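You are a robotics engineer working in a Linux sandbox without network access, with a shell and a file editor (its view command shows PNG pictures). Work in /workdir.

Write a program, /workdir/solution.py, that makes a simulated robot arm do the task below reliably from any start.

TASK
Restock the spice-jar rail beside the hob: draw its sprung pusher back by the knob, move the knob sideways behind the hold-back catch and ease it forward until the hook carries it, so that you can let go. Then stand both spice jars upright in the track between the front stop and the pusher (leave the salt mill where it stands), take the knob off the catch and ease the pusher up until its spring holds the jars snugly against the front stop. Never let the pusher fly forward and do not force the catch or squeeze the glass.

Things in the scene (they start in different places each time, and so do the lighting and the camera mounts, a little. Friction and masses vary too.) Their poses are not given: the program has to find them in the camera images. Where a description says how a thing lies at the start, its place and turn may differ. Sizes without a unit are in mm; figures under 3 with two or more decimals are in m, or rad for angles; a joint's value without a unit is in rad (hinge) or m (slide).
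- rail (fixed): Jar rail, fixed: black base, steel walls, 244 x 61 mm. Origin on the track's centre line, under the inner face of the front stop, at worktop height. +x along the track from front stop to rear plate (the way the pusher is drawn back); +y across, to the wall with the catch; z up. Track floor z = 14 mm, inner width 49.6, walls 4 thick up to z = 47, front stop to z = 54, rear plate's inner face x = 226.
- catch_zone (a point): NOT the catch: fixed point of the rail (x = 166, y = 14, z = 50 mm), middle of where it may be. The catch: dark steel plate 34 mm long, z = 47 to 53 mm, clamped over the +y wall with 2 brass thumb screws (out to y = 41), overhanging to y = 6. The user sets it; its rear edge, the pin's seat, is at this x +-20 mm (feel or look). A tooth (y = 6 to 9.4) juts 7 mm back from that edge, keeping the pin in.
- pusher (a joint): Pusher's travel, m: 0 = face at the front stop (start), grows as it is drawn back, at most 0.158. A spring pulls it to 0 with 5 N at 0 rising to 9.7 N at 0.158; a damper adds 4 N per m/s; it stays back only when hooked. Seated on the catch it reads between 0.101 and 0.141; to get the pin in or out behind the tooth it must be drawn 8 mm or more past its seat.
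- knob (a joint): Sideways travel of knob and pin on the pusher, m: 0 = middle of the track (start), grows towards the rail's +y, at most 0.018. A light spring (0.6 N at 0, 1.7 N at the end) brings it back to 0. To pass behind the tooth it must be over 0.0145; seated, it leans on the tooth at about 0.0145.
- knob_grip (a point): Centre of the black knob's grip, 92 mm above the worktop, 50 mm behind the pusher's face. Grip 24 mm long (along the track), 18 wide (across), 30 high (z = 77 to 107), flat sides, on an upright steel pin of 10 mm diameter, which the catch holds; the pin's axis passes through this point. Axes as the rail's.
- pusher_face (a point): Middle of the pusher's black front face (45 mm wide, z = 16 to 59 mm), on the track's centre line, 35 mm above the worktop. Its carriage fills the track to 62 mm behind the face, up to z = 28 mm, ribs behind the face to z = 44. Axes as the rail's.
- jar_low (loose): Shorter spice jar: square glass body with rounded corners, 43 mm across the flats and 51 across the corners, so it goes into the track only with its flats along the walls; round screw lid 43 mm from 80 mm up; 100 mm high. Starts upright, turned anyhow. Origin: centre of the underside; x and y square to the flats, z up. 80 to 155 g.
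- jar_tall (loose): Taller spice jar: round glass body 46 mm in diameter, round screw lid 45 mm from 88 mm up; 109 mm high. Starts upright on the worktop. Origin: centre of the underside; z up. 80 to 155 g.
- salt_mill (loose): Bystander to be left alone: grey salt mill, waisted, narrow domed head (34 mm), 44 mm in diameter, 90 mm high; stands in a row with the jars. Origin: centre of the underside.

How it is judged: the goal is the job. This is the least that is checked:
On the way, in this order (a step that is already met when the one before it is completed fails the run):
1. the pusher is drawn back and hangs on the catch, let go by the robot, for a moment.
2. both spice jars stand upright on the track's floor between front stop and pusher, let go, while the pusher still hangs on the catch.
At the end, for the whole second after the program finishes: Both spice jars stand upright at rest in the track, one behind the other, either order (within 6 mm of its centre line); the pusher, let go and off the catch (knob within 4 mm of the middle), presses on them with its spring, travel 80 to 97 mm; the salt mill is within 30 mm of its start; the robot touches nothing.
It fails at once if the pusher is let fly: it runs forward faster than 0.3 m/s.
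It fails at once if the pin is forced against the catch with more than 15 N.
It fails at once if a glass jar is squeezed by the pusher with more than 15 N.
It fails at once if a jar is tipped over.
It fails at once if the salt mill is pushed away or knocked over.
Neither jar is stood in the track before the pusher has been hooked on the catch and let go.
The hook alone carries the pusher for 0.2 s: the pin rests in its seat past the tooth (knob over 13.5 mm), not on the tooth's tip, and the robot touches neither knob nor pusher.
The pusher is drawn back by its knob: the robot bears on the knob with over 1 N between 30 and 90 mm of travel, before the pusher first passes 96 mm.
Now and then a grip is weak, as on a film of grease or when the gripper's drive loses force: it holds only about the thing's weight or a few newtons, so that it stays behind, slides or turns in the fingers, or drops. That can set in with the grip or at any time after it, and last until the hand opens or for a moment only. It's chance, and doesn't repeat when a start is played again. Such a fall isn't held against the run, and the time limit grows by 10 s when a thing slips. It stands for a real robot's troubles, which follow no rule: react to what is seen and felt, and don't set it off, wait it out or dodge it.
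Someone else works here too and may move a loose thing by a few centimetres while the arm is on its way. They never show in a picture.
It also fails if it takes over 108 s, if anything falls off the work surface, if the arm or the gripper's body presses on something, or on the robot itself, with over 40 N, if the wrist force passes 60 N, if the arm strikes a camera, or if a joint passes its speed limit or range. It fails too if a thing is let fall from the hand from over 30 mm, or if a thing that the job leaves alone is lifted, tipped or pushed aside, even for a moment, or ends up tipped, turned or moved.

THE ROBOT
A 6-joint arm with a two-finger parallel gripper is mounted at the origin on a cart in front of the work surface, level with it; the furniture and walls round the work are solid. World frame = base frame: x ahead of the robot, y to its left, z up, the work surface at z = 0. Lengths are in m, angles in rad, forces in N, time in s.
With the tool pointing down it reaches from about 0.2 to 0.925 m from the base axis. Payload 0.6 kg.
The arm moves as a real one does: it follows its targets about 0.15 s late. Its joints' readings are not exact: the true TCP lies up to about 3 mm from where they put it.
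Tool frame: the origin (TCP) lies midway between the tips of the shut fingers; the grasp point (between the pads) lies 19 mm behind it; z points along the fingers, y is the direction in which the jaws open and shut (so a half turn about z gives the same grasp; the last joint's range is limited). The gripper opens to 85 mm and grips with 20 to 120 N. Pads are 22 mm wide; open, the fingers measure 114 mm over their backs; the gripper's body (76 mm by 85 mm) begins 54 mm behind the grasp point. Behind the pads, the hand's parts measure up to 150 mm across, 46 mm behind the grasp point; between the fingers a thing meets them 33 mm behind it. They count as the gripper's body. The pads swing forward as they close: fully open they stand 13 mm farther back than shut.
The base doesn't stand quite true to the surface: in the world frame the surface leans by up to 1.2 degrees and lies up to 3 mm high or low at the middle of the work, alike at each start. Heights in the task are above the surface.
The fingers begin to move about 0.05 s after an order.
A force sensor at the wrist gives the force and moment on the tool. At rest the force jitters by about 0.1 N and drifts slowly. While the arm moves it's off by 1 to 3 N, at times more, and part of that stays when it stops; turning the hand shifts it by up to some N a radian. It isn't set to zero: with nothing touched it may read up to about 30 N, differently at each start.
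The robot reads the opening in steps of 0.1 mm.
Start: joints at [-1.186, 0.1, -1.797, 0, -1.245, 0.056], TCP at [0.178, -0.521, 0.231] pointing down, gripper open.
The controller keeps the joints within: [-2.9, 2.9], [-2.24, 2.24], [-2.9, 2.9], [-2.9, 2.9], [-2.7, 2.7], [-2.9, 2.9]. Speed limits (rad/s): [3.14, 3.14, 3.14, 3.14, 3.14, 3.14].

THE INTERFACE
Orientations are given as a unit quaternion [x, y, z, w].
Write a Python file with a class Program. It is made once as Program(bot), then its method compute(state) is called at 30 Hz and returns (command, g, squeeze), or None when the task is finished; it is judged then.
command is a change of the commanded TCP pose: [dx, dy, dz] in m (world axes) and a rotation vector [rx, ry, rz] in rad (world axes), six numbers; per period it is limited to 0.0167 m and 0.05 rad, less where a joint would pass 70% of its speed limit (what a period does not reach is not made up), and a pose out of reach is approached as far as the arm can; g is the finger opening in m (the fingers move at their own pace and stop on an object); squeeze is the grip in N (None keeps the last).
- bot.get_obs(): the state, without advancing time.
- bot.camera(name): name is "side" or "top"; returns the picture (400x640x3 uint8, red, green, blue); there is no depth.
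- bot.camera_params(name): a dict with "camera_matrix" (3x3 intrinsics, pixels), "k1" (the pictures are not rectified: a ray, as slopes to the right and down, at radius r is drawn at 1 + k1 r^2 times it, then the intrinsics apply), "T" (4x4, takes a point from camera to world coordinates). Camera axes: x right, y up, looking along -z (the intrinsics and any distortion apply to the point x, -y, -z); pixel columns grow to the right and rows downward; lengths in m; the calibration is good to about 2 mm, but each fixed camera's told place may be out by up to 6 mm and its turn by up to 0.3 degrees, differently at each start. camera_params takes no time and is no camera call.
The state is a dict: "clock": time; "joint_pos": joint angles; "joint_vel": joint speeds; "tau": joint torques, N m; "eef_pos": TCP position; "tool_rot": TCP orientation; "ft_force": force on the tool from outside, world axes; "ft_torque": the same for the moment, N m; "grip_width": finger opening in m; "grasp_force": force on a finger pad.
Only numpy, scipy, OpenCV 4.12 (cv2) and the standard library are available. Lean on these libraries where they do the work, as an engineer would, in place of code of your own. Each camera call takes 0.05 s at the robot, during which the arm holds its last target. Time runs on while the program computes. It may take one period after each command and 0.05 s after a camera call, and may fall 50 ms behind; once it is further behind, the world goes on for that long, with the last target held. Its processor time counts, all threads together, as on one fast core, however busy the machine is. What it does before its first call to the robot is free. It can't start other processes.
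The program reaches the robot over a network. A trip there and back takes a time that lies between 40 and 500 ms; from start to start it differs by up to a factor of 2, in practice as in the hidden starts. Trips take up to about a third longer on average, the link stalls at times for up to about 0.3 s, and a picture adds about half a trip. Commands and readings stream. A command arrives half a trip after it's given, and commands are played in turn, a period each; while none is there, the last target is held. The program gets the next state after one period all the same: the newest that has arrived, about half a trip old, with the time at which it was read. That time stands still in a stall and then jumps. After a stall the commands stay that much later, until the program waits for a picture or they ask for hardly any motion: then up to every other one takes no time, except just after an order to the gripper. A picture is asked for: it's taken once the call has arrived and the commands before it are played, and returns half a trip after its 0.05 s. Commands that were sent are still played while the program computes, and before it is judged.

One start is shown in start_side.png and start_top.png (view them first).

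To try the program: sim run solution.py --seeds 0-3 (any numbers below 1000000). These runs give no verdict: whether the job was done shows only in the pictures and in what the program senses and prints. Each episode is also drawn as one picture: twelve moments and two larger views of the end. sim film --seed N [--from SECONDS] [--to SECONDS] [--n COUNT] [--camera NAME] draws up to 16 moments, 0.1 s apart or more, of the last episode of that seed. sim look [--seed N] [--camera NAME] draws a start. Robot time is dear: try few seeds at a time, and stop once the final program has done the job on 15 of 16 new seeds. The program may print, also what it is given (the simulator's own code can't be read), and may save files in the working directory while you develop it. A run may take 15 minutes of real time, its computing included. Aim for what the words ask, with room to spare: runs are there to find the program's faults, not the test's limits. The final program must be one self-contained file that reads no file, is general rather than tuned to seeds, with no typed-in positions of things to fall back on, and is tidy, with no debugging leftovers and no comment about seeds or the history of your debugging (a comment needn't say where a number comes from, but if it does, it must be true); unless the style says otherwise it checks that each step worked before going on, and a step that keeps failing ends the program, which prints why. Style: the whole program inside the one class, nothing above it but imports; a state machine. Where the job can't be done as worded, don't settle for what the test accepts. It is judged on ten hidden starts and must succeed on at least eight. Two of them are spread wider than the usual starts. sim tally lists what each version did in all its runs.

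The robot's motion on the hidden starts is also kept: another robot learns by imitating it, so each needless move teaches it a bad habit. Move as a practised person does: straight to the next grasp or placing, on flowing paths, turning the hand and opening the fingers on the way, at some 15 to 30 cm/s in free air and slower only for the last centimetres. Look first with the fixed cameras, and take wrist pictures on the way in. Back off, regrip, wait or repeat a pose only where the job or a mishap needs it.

View /workdir/start_side.png

View /workdir/start_top.png

```bash
cd /workdir; ls -la; sim --help; sim run --help; sim look --help; sim film --help; nproc; python3 -c "import cv2,scipy,numpy;print(cv2.__version__,scipy.__version__,numpy.__version__)"; pip list 2>/dev/null
```

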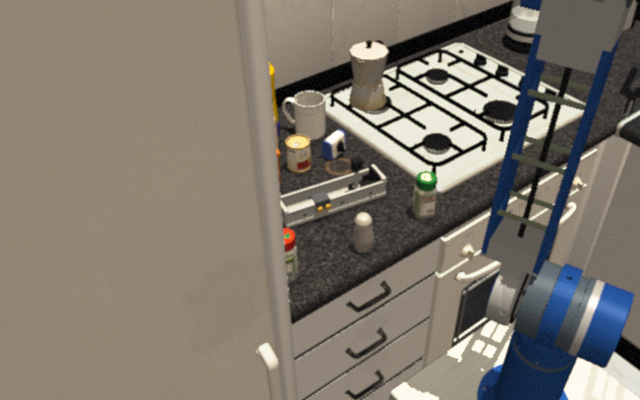

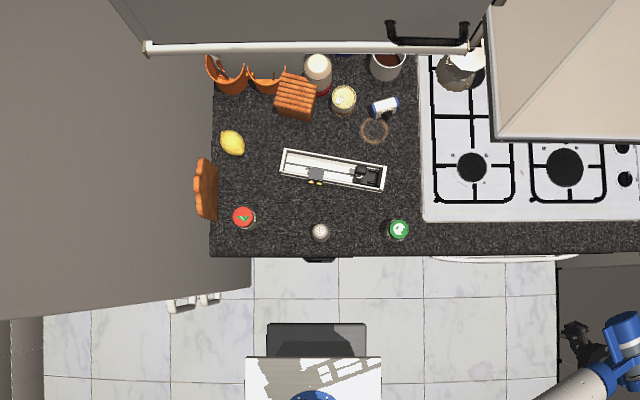

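```text
total 820
drwxr-xr-x  3 agent agent   4096 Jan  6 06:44 .
drwxr-xr-x 23 root  root    4096 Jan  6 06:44 ..
drwxr-xr-x  2 agent agent   4096 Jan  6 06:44 pics
-rw-r--r--  1 agent agent 439608 Jan  1  1970 start_side.png
-rw-r--r--  1 agent agent 381655 Jan  1  1970 start_top.png
usage: sim [-h] {run,look,film,tally} ...

positional arguments:
  {run,look,film,tally}

options:
  -h, --help            show this help message and exit
usage: sim run [-h] [--seeds SEEDS] [--film] program

positional arguments:
  program

options:
  -h, --help     show this help message and exit
  --seeds SEEDS
  --film
usage: sim look [-h] [--seed SEED] [--camera CAMERA]

options:
  -h, --help       show this help message and exit
  --seed SEED
  --camera CAMERA
usage: sim film [-h] [--seed SEED] [--from START] [--to STOP] [--n N]
                [--camera CAMERA]

options:
  -h, --help       show this help message and exit
  --seed SEED
  --from START
  --to STOP
  --n N
  --camera CAMERA
4
4.12.0 1.16.1 2.3.5
```

```bash
cd /workdir; sim look --seed 1; sim look --seed 2 --camera top; ls -la pics; sim tally
```

```text
picture: /workdir/pics/look_1.png
picture: /workdir/pics/look_2.png
total 808
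drwxr-xr-x 2 agent agent   4096 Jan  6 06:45 .
drwxr-xr-x 3 agent agent   4096 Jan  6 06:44 ..
-rw-r--r-- 1 agent agent 436817 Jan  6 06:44 look_1.png
-rw-r--r-- 1 agent agent 380616 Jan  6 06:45 look_2.png
no runs yet
```

```bash
cd /workdir; mkdir -p data; cat > grab.py <<'E'
import numpy as np, cv2, pickle, time, os
class Program:
    def __init__(s, bot):
        s.bot=bot; s.n=0
    def compute(s, st):
        b=s.bot
        d={'st':st}
        for c in ('top','side'):
            d[c]=b.camera(c); d[c+'_p']=b.camera_params(c)
        print(st); print(d['top_p'], d['side_p']); print(b.get_obs()['clock'])
        pickle.dump(d,open('/workdir/data/g_%d.pkl'%(time.time()*1000),'wb'))
        return None
E
sim run grab.py --seeds 0-3; ls data pics; sim tally
```

```text
seed 0: ran (1.8 s)
  peaks (forces smoothed over 0.04 s; joint_speed as a share of its limit): {'wrist_N': 0.02, 'joint_speed': 0.0}
  printed:
    {'clock': 0.0, 'joint_pos': array([-1.18561274e+00,  1.00316146e-01, -1.79843142e+00,  5.06554601e-05,
           -1.24475143e+00,  5.63969770e-02]), 'joint_vel': array([ 0.00072058, -0.00043817, -0.00096833, -0.00054733, -0.00169837,
            0.00025313]), 'tau': array([ 2.34530911e-01, -1.68104561e+01,  1.40319798e+01, -4.21112240e-01,
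            1.93587063e-02,  3.08928540e-03]), 'eef_pos': array([ 0.17737802, -0.51991411,  0.23035737]), 'tool_rot': array([ 8.13289085e-01, -5.81859051e-01, -7.92402750e-04, -5.30289944e-04]), 'ft_force': array([ 2.70680553,  5.23018713, -8.7623306 ]), 'ft_torque': array([ 0.17418117, -0.00795892,  0.05053929]), 'grasp_force': 0.0, 'grip_width': 0.085359}
    {'camera_matrix': array([[594.84239388,   0.        , 321.7056422 ],
           [  0.        , 594.84239388, 197.51303635],
           [  0.        ,   0.        ,   1.        ]]), 'k1': -0.2069413358293487, 'T': array([[ 0.00266335,  0.9899509 , -0.14138646,  0.35831364],
           [-0.99998867,  0.00319434,  0.0035288 , -0.00720984],
           [ 0.00394498,  0.14137546,  0.98994819,  1.381418  ],
           [ 0.        ,  0.        ,  0.        ,  1.        ]])} {'camera_matrix': array([[628.1542028 ,   0.        , 328.10868456],
           [  0.        , 628.1542028 , 199.23688616],
           [  0.        ,   0.        ,   1.        ]]), 'k1': -0.03901790330103099, 'T': array([[-0.62103599,  0.49022685, -0.61154879, -0.28903663],
           [-0.78377529, -0.39167211,  0.48196396,  0.59971572],
           [-0.00325493,  0.7786338 ,  0.62747017,  0.91175955],
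           [ 0.        ,  0.        ,  0.        ,  1.        ]])}
    0.425
seed 1: ran (1.75 s)
  peaks (forces smoothed over 0.04 s; joint_speed as a share of its limit): {'wrist_N': 0.02, 'joint_speed': 0.0}
  printed:
    {'clock': 0.0, 'joint_pos': array([-1.18561131e+00,  1.00317459e-01, -1.79843342e+00,  4.92285502e-05,
           -1.24475102e+00,  5.64007688e-02]), 'joint_vel': array([-2.37048960e-05,  8.64983583e-05, -8.09587890e-04, -1.44174266e-04,
            3.72752141e-04,  1.19225634e-03]), 'tau': array([ 2.36212610e-01, -1.68206253e+01,  1.40358180e+01, -4.19960564e-01,
            2.79282680e-02,  7.20898698e-03]), 'eef_pos': array([ 0.17737808, -0.51991324,  0.2303557 ]), 'tool_rot': array([ 8.13288531e-01, -5.81859823e-01, -7.93993995e-04, -5.30495073e-04]), 'ft_force': array([ 0.78651619, -4.96633537, -2.25895244]), 'ft_torque': array([0.02604814, 0.00638497, 0.01601893]), 'grasp_force': 0.0, 'grip_width': 0.085359}
    {'camera_matrix': array([[594.84239388,   0.        , 321.7056422 ],
           [  0.        , 594.84239388, 197.51303635],
           [  0.        ,   0.        ,   1.        ]]), 'k1': -0.2069413358293487, 'T': array([[-0.01908052,  0.99294782, -0.11700665,  0.35802447],
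           [-0.99979849, -0.01821888,  0.00842922, -0.01790863],
           [ 0.00623805,  0.1171439 ,  0.99309536,  1.3769576 ],
           [ 0.        ,  0.        ,  0.        ,  1.        ]])} {'camera_matrix': array([[628.1542028 ,   0.        , 328.10868456],
           [  0.        , 628.1542028 , 199.23688616],
           [  0.        ,   0.        ,   1.        ]]), 'k1': -0.03901790330103099, 'T': array([[-0.63381261,  0.50071729, -0.58954539, -0.27111696],
           [-0.77347094, -0.40543554,  0.48720092,  0.6047496 ],
           [ 0.00492727,  0.76479031,  0.64426043,  0.93469333],
           [ 0.        ,  0.        ,  0.        ,  1.        ]])}
    0.3667
seed 2: ran (1.98 s)
  peaks (forces smoothed over 0.04 s; joint_speed as a share of its limit): {'wrist_N': 0.02, 'joint_speed': 0.0}
  printed:
    {'clock': 0.0, 'joint_pos': array([-1.18560938e+00,  1.00317508e-01, -1.79843250e+00,  5.05217806e-05,
           -1.24475258e+00,  5.64019188e-02]), 'joint_vel': array([-0.00015792, -0.00058549,  0.00079395,  0.00028895, -0.00014877,
           -0.00053828]), 'tau': array([ 2.34558770e-01, -1.68274612e+01,  1.40316767e+01, -4.21266839e-01,
            2.00623822e-02, -5.59890324e-03]), 'eef_pos': array([ 0.1773794 , -0.51991271,  0.23035609]), 'tool_rot': array([ 8.13288636e-01, -5.81859675e-01, -7.93957219e-04, -5.31194898e-04]), 'ft_force': array([-0.20213314, -1.90872471, -7.51433805]), 'ft_torque': array([ 0.04025851, -0.11216058,  0.02945831]), 'grasp_force': 0.0, 'grip_width': 0.085359}
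    {'camera_matrix': array([[594.84239388,   0.        , 321.7056422 ],
           [  0.        , 594.84239388, 197.51303635],
           [  0.        ,   0.        ,   1.        ]]), 'k1': -0.2069413358293487, 'T': array([[-2.92310432e-02,  9.90105508e-01, -1.37246598e-01,
             3.44720132e-01],
           [-9.99560090e-01, -2.96430140e-02, -9.58328147e-04,
            -2.53800941e-02],
           [-5.01724881e-03,  1.37158209e-01,  9.90536447e-01,
             1.40603798e+00],
           [ 0.00000000e+00,  0.00000000e+00,  0.00000000e+00,
             1.00000000e+00]])} {'camera_matrix': array([[628.1542028 ,   0.        , 328.10868456],
           [  0.        , 628.1542028 , 199.23688616],
           [  0.        ,   0.        ,   1.        ]]), 'k1': -0.03901790330103099, 'T': array([[-0.60786492,  0.499209  , -0.61748734, -0.26611021],
           [-0.79395905, -0.39325684,  0.4636573 ,  0.59968789],
           [-0.01136922,  0.77210067,  0.63539854,  0.92971592],
           [ 0.        ,  0.        ,  0.        ,  1.        ]])}
    0.6
seed 3: ran (1.7 s)
  peaks (forces smoothed over 0.04 s; joint_speed as a share of its limit): {'wrist_N': 0.02, 'joint_speed': 0.0}
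  printed:
    {'clock': 0.0, 'joint_pos': array([-1.18561077e+00,  1.00317250e-01, -1.79843393e+00,  5.03588715e-05,
           -1.24474909e+00,  5.64000134e-02]), 'joint_vel': array([-0.00033517,  0.00043453,  0.00022729,  0.0005032 , -0.00101356,
           -0.00028552]), 'tau': array([ 2.28068098e-01, -1.68389461e+01,  1.40299296e+01, -4.12566498e-01,
            2.37218810e-02, -1.12482857e-03]), 'eef_pos': array([ 0.17737878, -0.51991332,  0.23035551]), 'tool_rot': array([ 8.13288802e-01, -5.81859445e-01, -7.93019714e-04, -5.30511629e-04]), 'ft_force': array([ 2.46267138, -0.01807688,  0.21401534]), 'ft_torque': array([-0.01303941, -0.02998574,  0.0285597 ]), 'grasp_force': 0.0, 'grip_width': 0.085359}
    {'camera_matrix': array([[594.84239388,   0.        , 321.7056422 ],
           [  0.        , 594.84239388, 197.51303635],
           [  0.        ,   0.        ,   1.        ]]), 'k1': -0.2069413358293487, 'T': array([[-1.24481927e-02,  9.92170481e-01, -1.24268979e-01,
             3.59894484e-01],
           [-9.99919574e-01, -1.26532566e-02, -8.61004167e-04,
            -2.58157351e-02],
           [-2.42667020e-03,  1.24248266e-01,  9.92248195e-01,
             1.40073320e+00],
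           [ 0.00000000e+00,  0.00000000e+00,  0.00000000e+00,
             1.00000000e+00]])} {'camera_matrix': array([[628.1542028 ,   0.        , 328.10868456],
           [  0.        , 628.1542028 , 199.23688616],
           [  0.        ,   0.        ,   1.        ]]), 'k1': -0.03901790330103099, 'T': array([[-0.57438654,  0.53739352, -0.61748548, -0.28920341],
           [-0.81783959, -0.34456956,  0.46087983,  0.59722542],
           [ 0.03490713,  0.76972724,  0.63741781,  0.92675433],
           [ 0.        ,  0.        ,  0.        ,  1.        ]])}
    0.3417
4 run
data:
g_1799217919247.pkl
g_1799217919994.pkl
g_1799217922344.pkl
g_1799217922379.pkl

pics:
look_1.png
look_2.png
version 1, grab.py: 4 runs, on seeds 0-3; peak wrist force 0 N, highest fall 0 mm, largest shift of a thing to be left alone 0 mm
The program as it stands hasn't run.
```

```bash
cd /workdir; cat > v.py <<'E'
import pickle,glob,cv2,numpy as np
fs=sorted(glob.glob('data/g_*.pkl'))
rows=[]
for f in fs:
    d=pickle.load(open(f,'rb'))
    print(f,d['top_p']['T'][:3,3])
    t=d['top'][60:270,180:460]; s=d['side'][100:310,230:510]
    rows.append(np.hstack([cv2.resize(x,None,fx=3,fy=3,interpolation=cv2.INTER_CUBIC) for x in (t,s)])[:,:,::-1])
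cv2.imwrite('pics/a.png',np.vstack(rows[:2]));cv2.imwrite('pics/b.png',np.vstack(rows[2:4]))
E
python3 v.py
```

View /workdir/pics/a.png

View /workdir/pics/b.png

```text
data/g_1799217919247.pkl [ 0.35802447 -0.01790863  1.3769576 ]
data/g_1799217919994.pkl [ 0.34472013 -0.02538009  1.40603798]
data/g_1799217922344.pkl [ 0.35989448 -0.02581574  1.4007332 ]
data/g_1799217922379.pkl [ 0.35831364 -0.00720984  1.381418  ]
```

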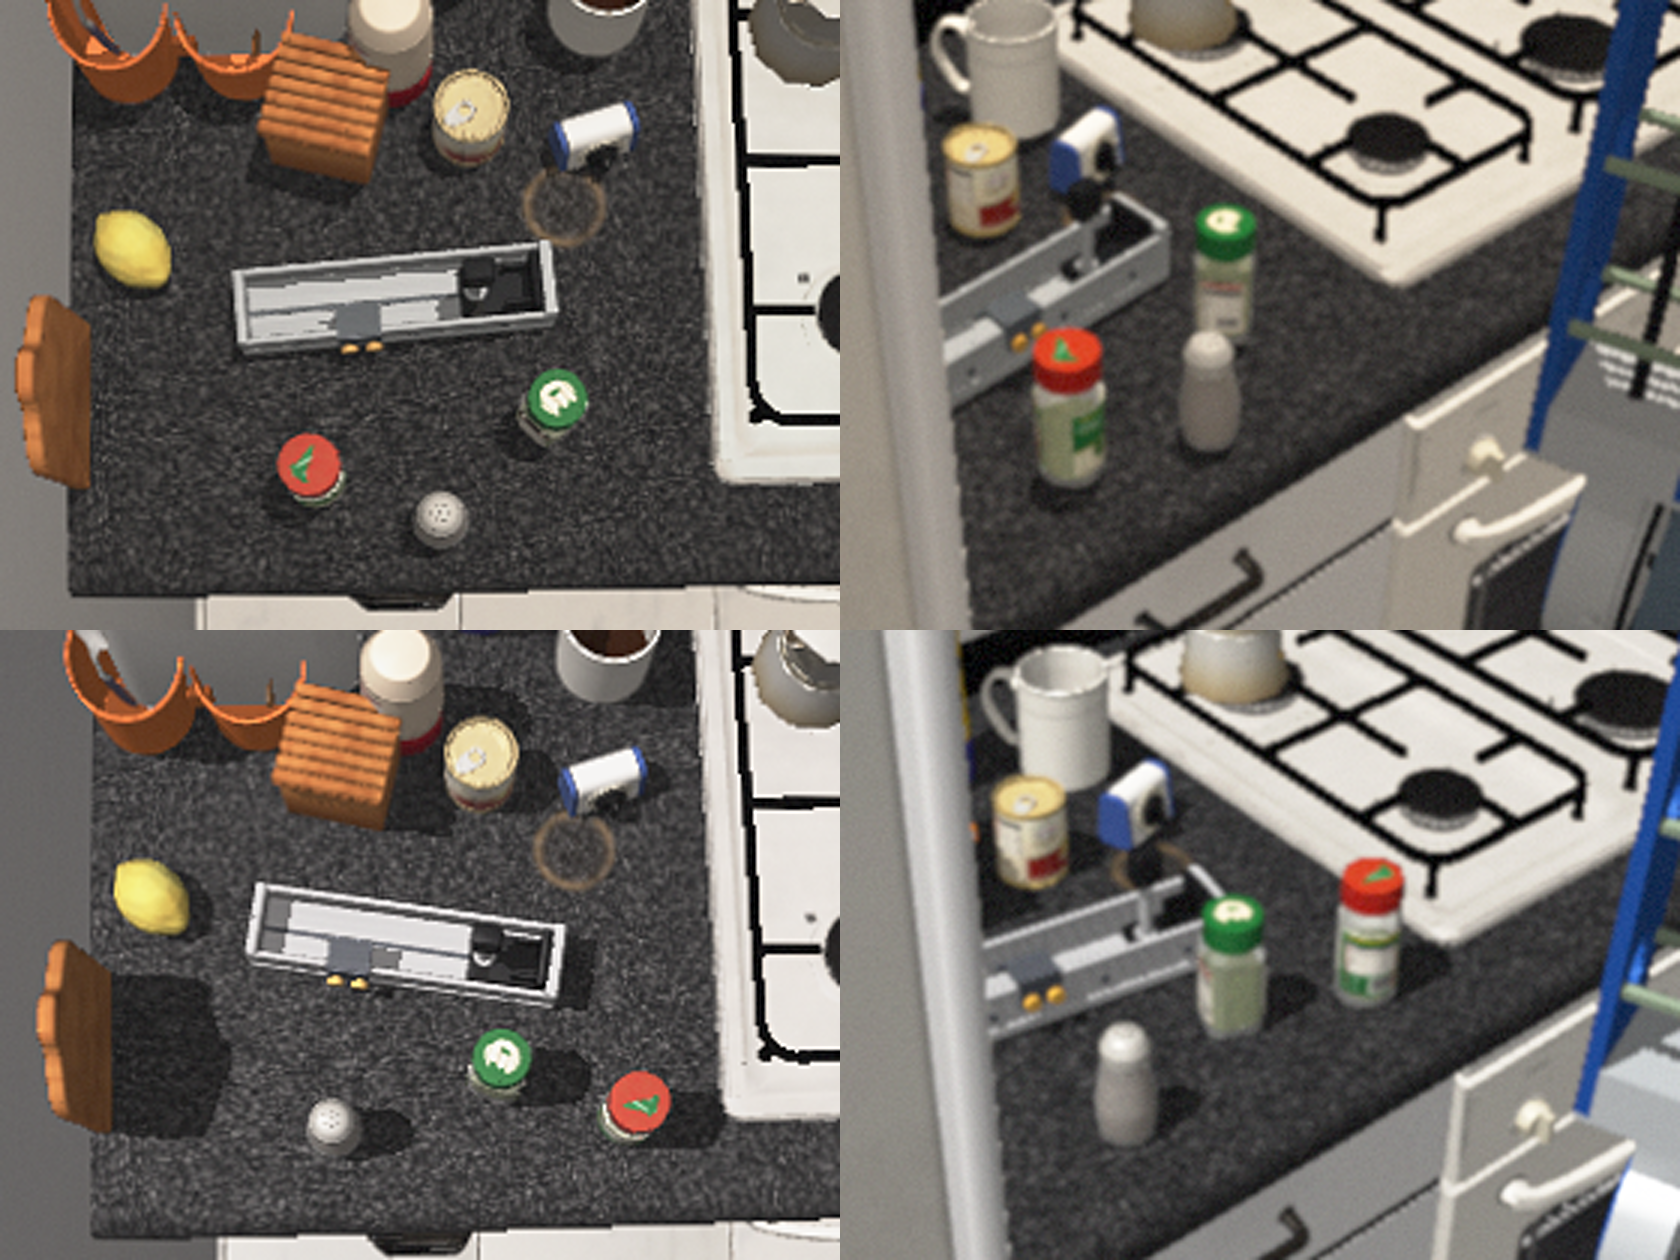

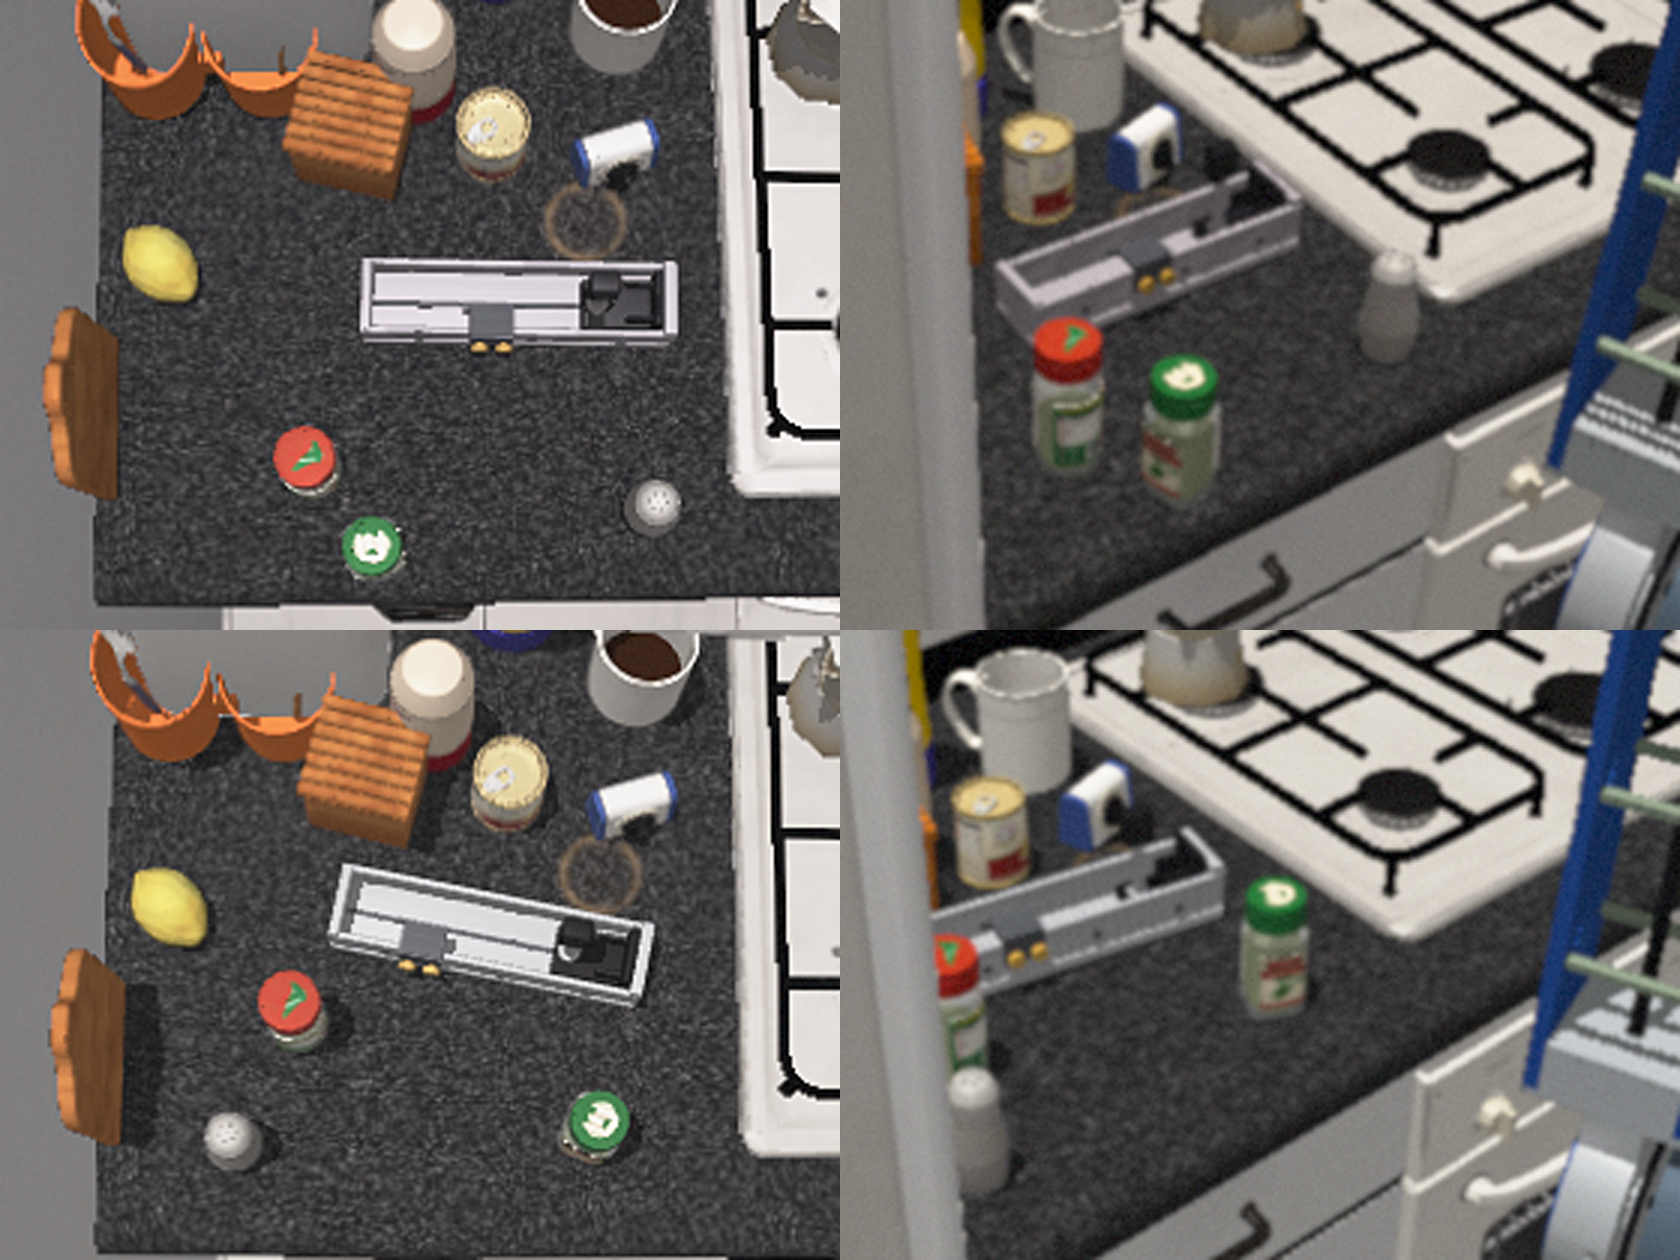

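```bash
cd /workdir; cat > grab.py <<'E'
import numpy as np, cv2, pickle, time, os
class Program:
    def __init__(s, bot):
        s.bot=bot; s.n=0
    def compute(s, st):
        b=s.bot
        d={'st':st}
        for c in ('top','side'):
            d[c]=b.camera(c); d[c+'_p']=b.camera_params(c)
        k='%06d'%(abs(d['top_p']['T'][0,3])*1e6)
        print(k,b.get_obs()['clock'])
        pickle.dump(d,open('/workdir/data/k_%s.pkl'%k,'wb'))
        return None
E
sim run grab.py --seeds 4-19 > g.log; python3 - <<'E'
import re,os,glob,pickle
t=open('g.log').read()
for s,k,c in re.findall(r'seed (\d+):.*?printed:\s+(\d+) ([\d.]+)',t,re.S):
    os.rename(f'data/k_{k}.pkl',f'data/s{int(s):03d}.pkl');print(s,c)
for f,s in zip(sorted(glob.glob('data/g_*')),(1,2,3,0)): os.rename(f,f'data/s{s:03d}.pkl')
import cv2,numpy as np
D=[pickle.load(open(f,'rb')) for f in sorted(glob.glob('data/s*.pkl'))]
for c,sl in (('top',np.s_[90:270,190:450]),('side',np.s_[130:310,250:510])):
    ims=[cv2.resize(d[c][sl],None,fx=1.6,fy=1.6,interpolation=cv2.INTER_CUBIC) for d in D]
    cv2.imwrite(f'pics/{c}.png',np.vstack([np.hstack(ims[i:i+4]) for i in range(0,20,4)])[:,:,::-1])
E
```

View /workdir/pics/top.png

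View /workdir/pics/side.png

```text
4 0.6
5 0.7083
6 0.5
7 0.4333
8 0.4333
9 0.4167
10 0.425
11 0.7333
12 0.525
13 0.4583
14 0.4333
15 0.4417
16 0.6
17 0.5167
18 0.4917
19 0.5167
```

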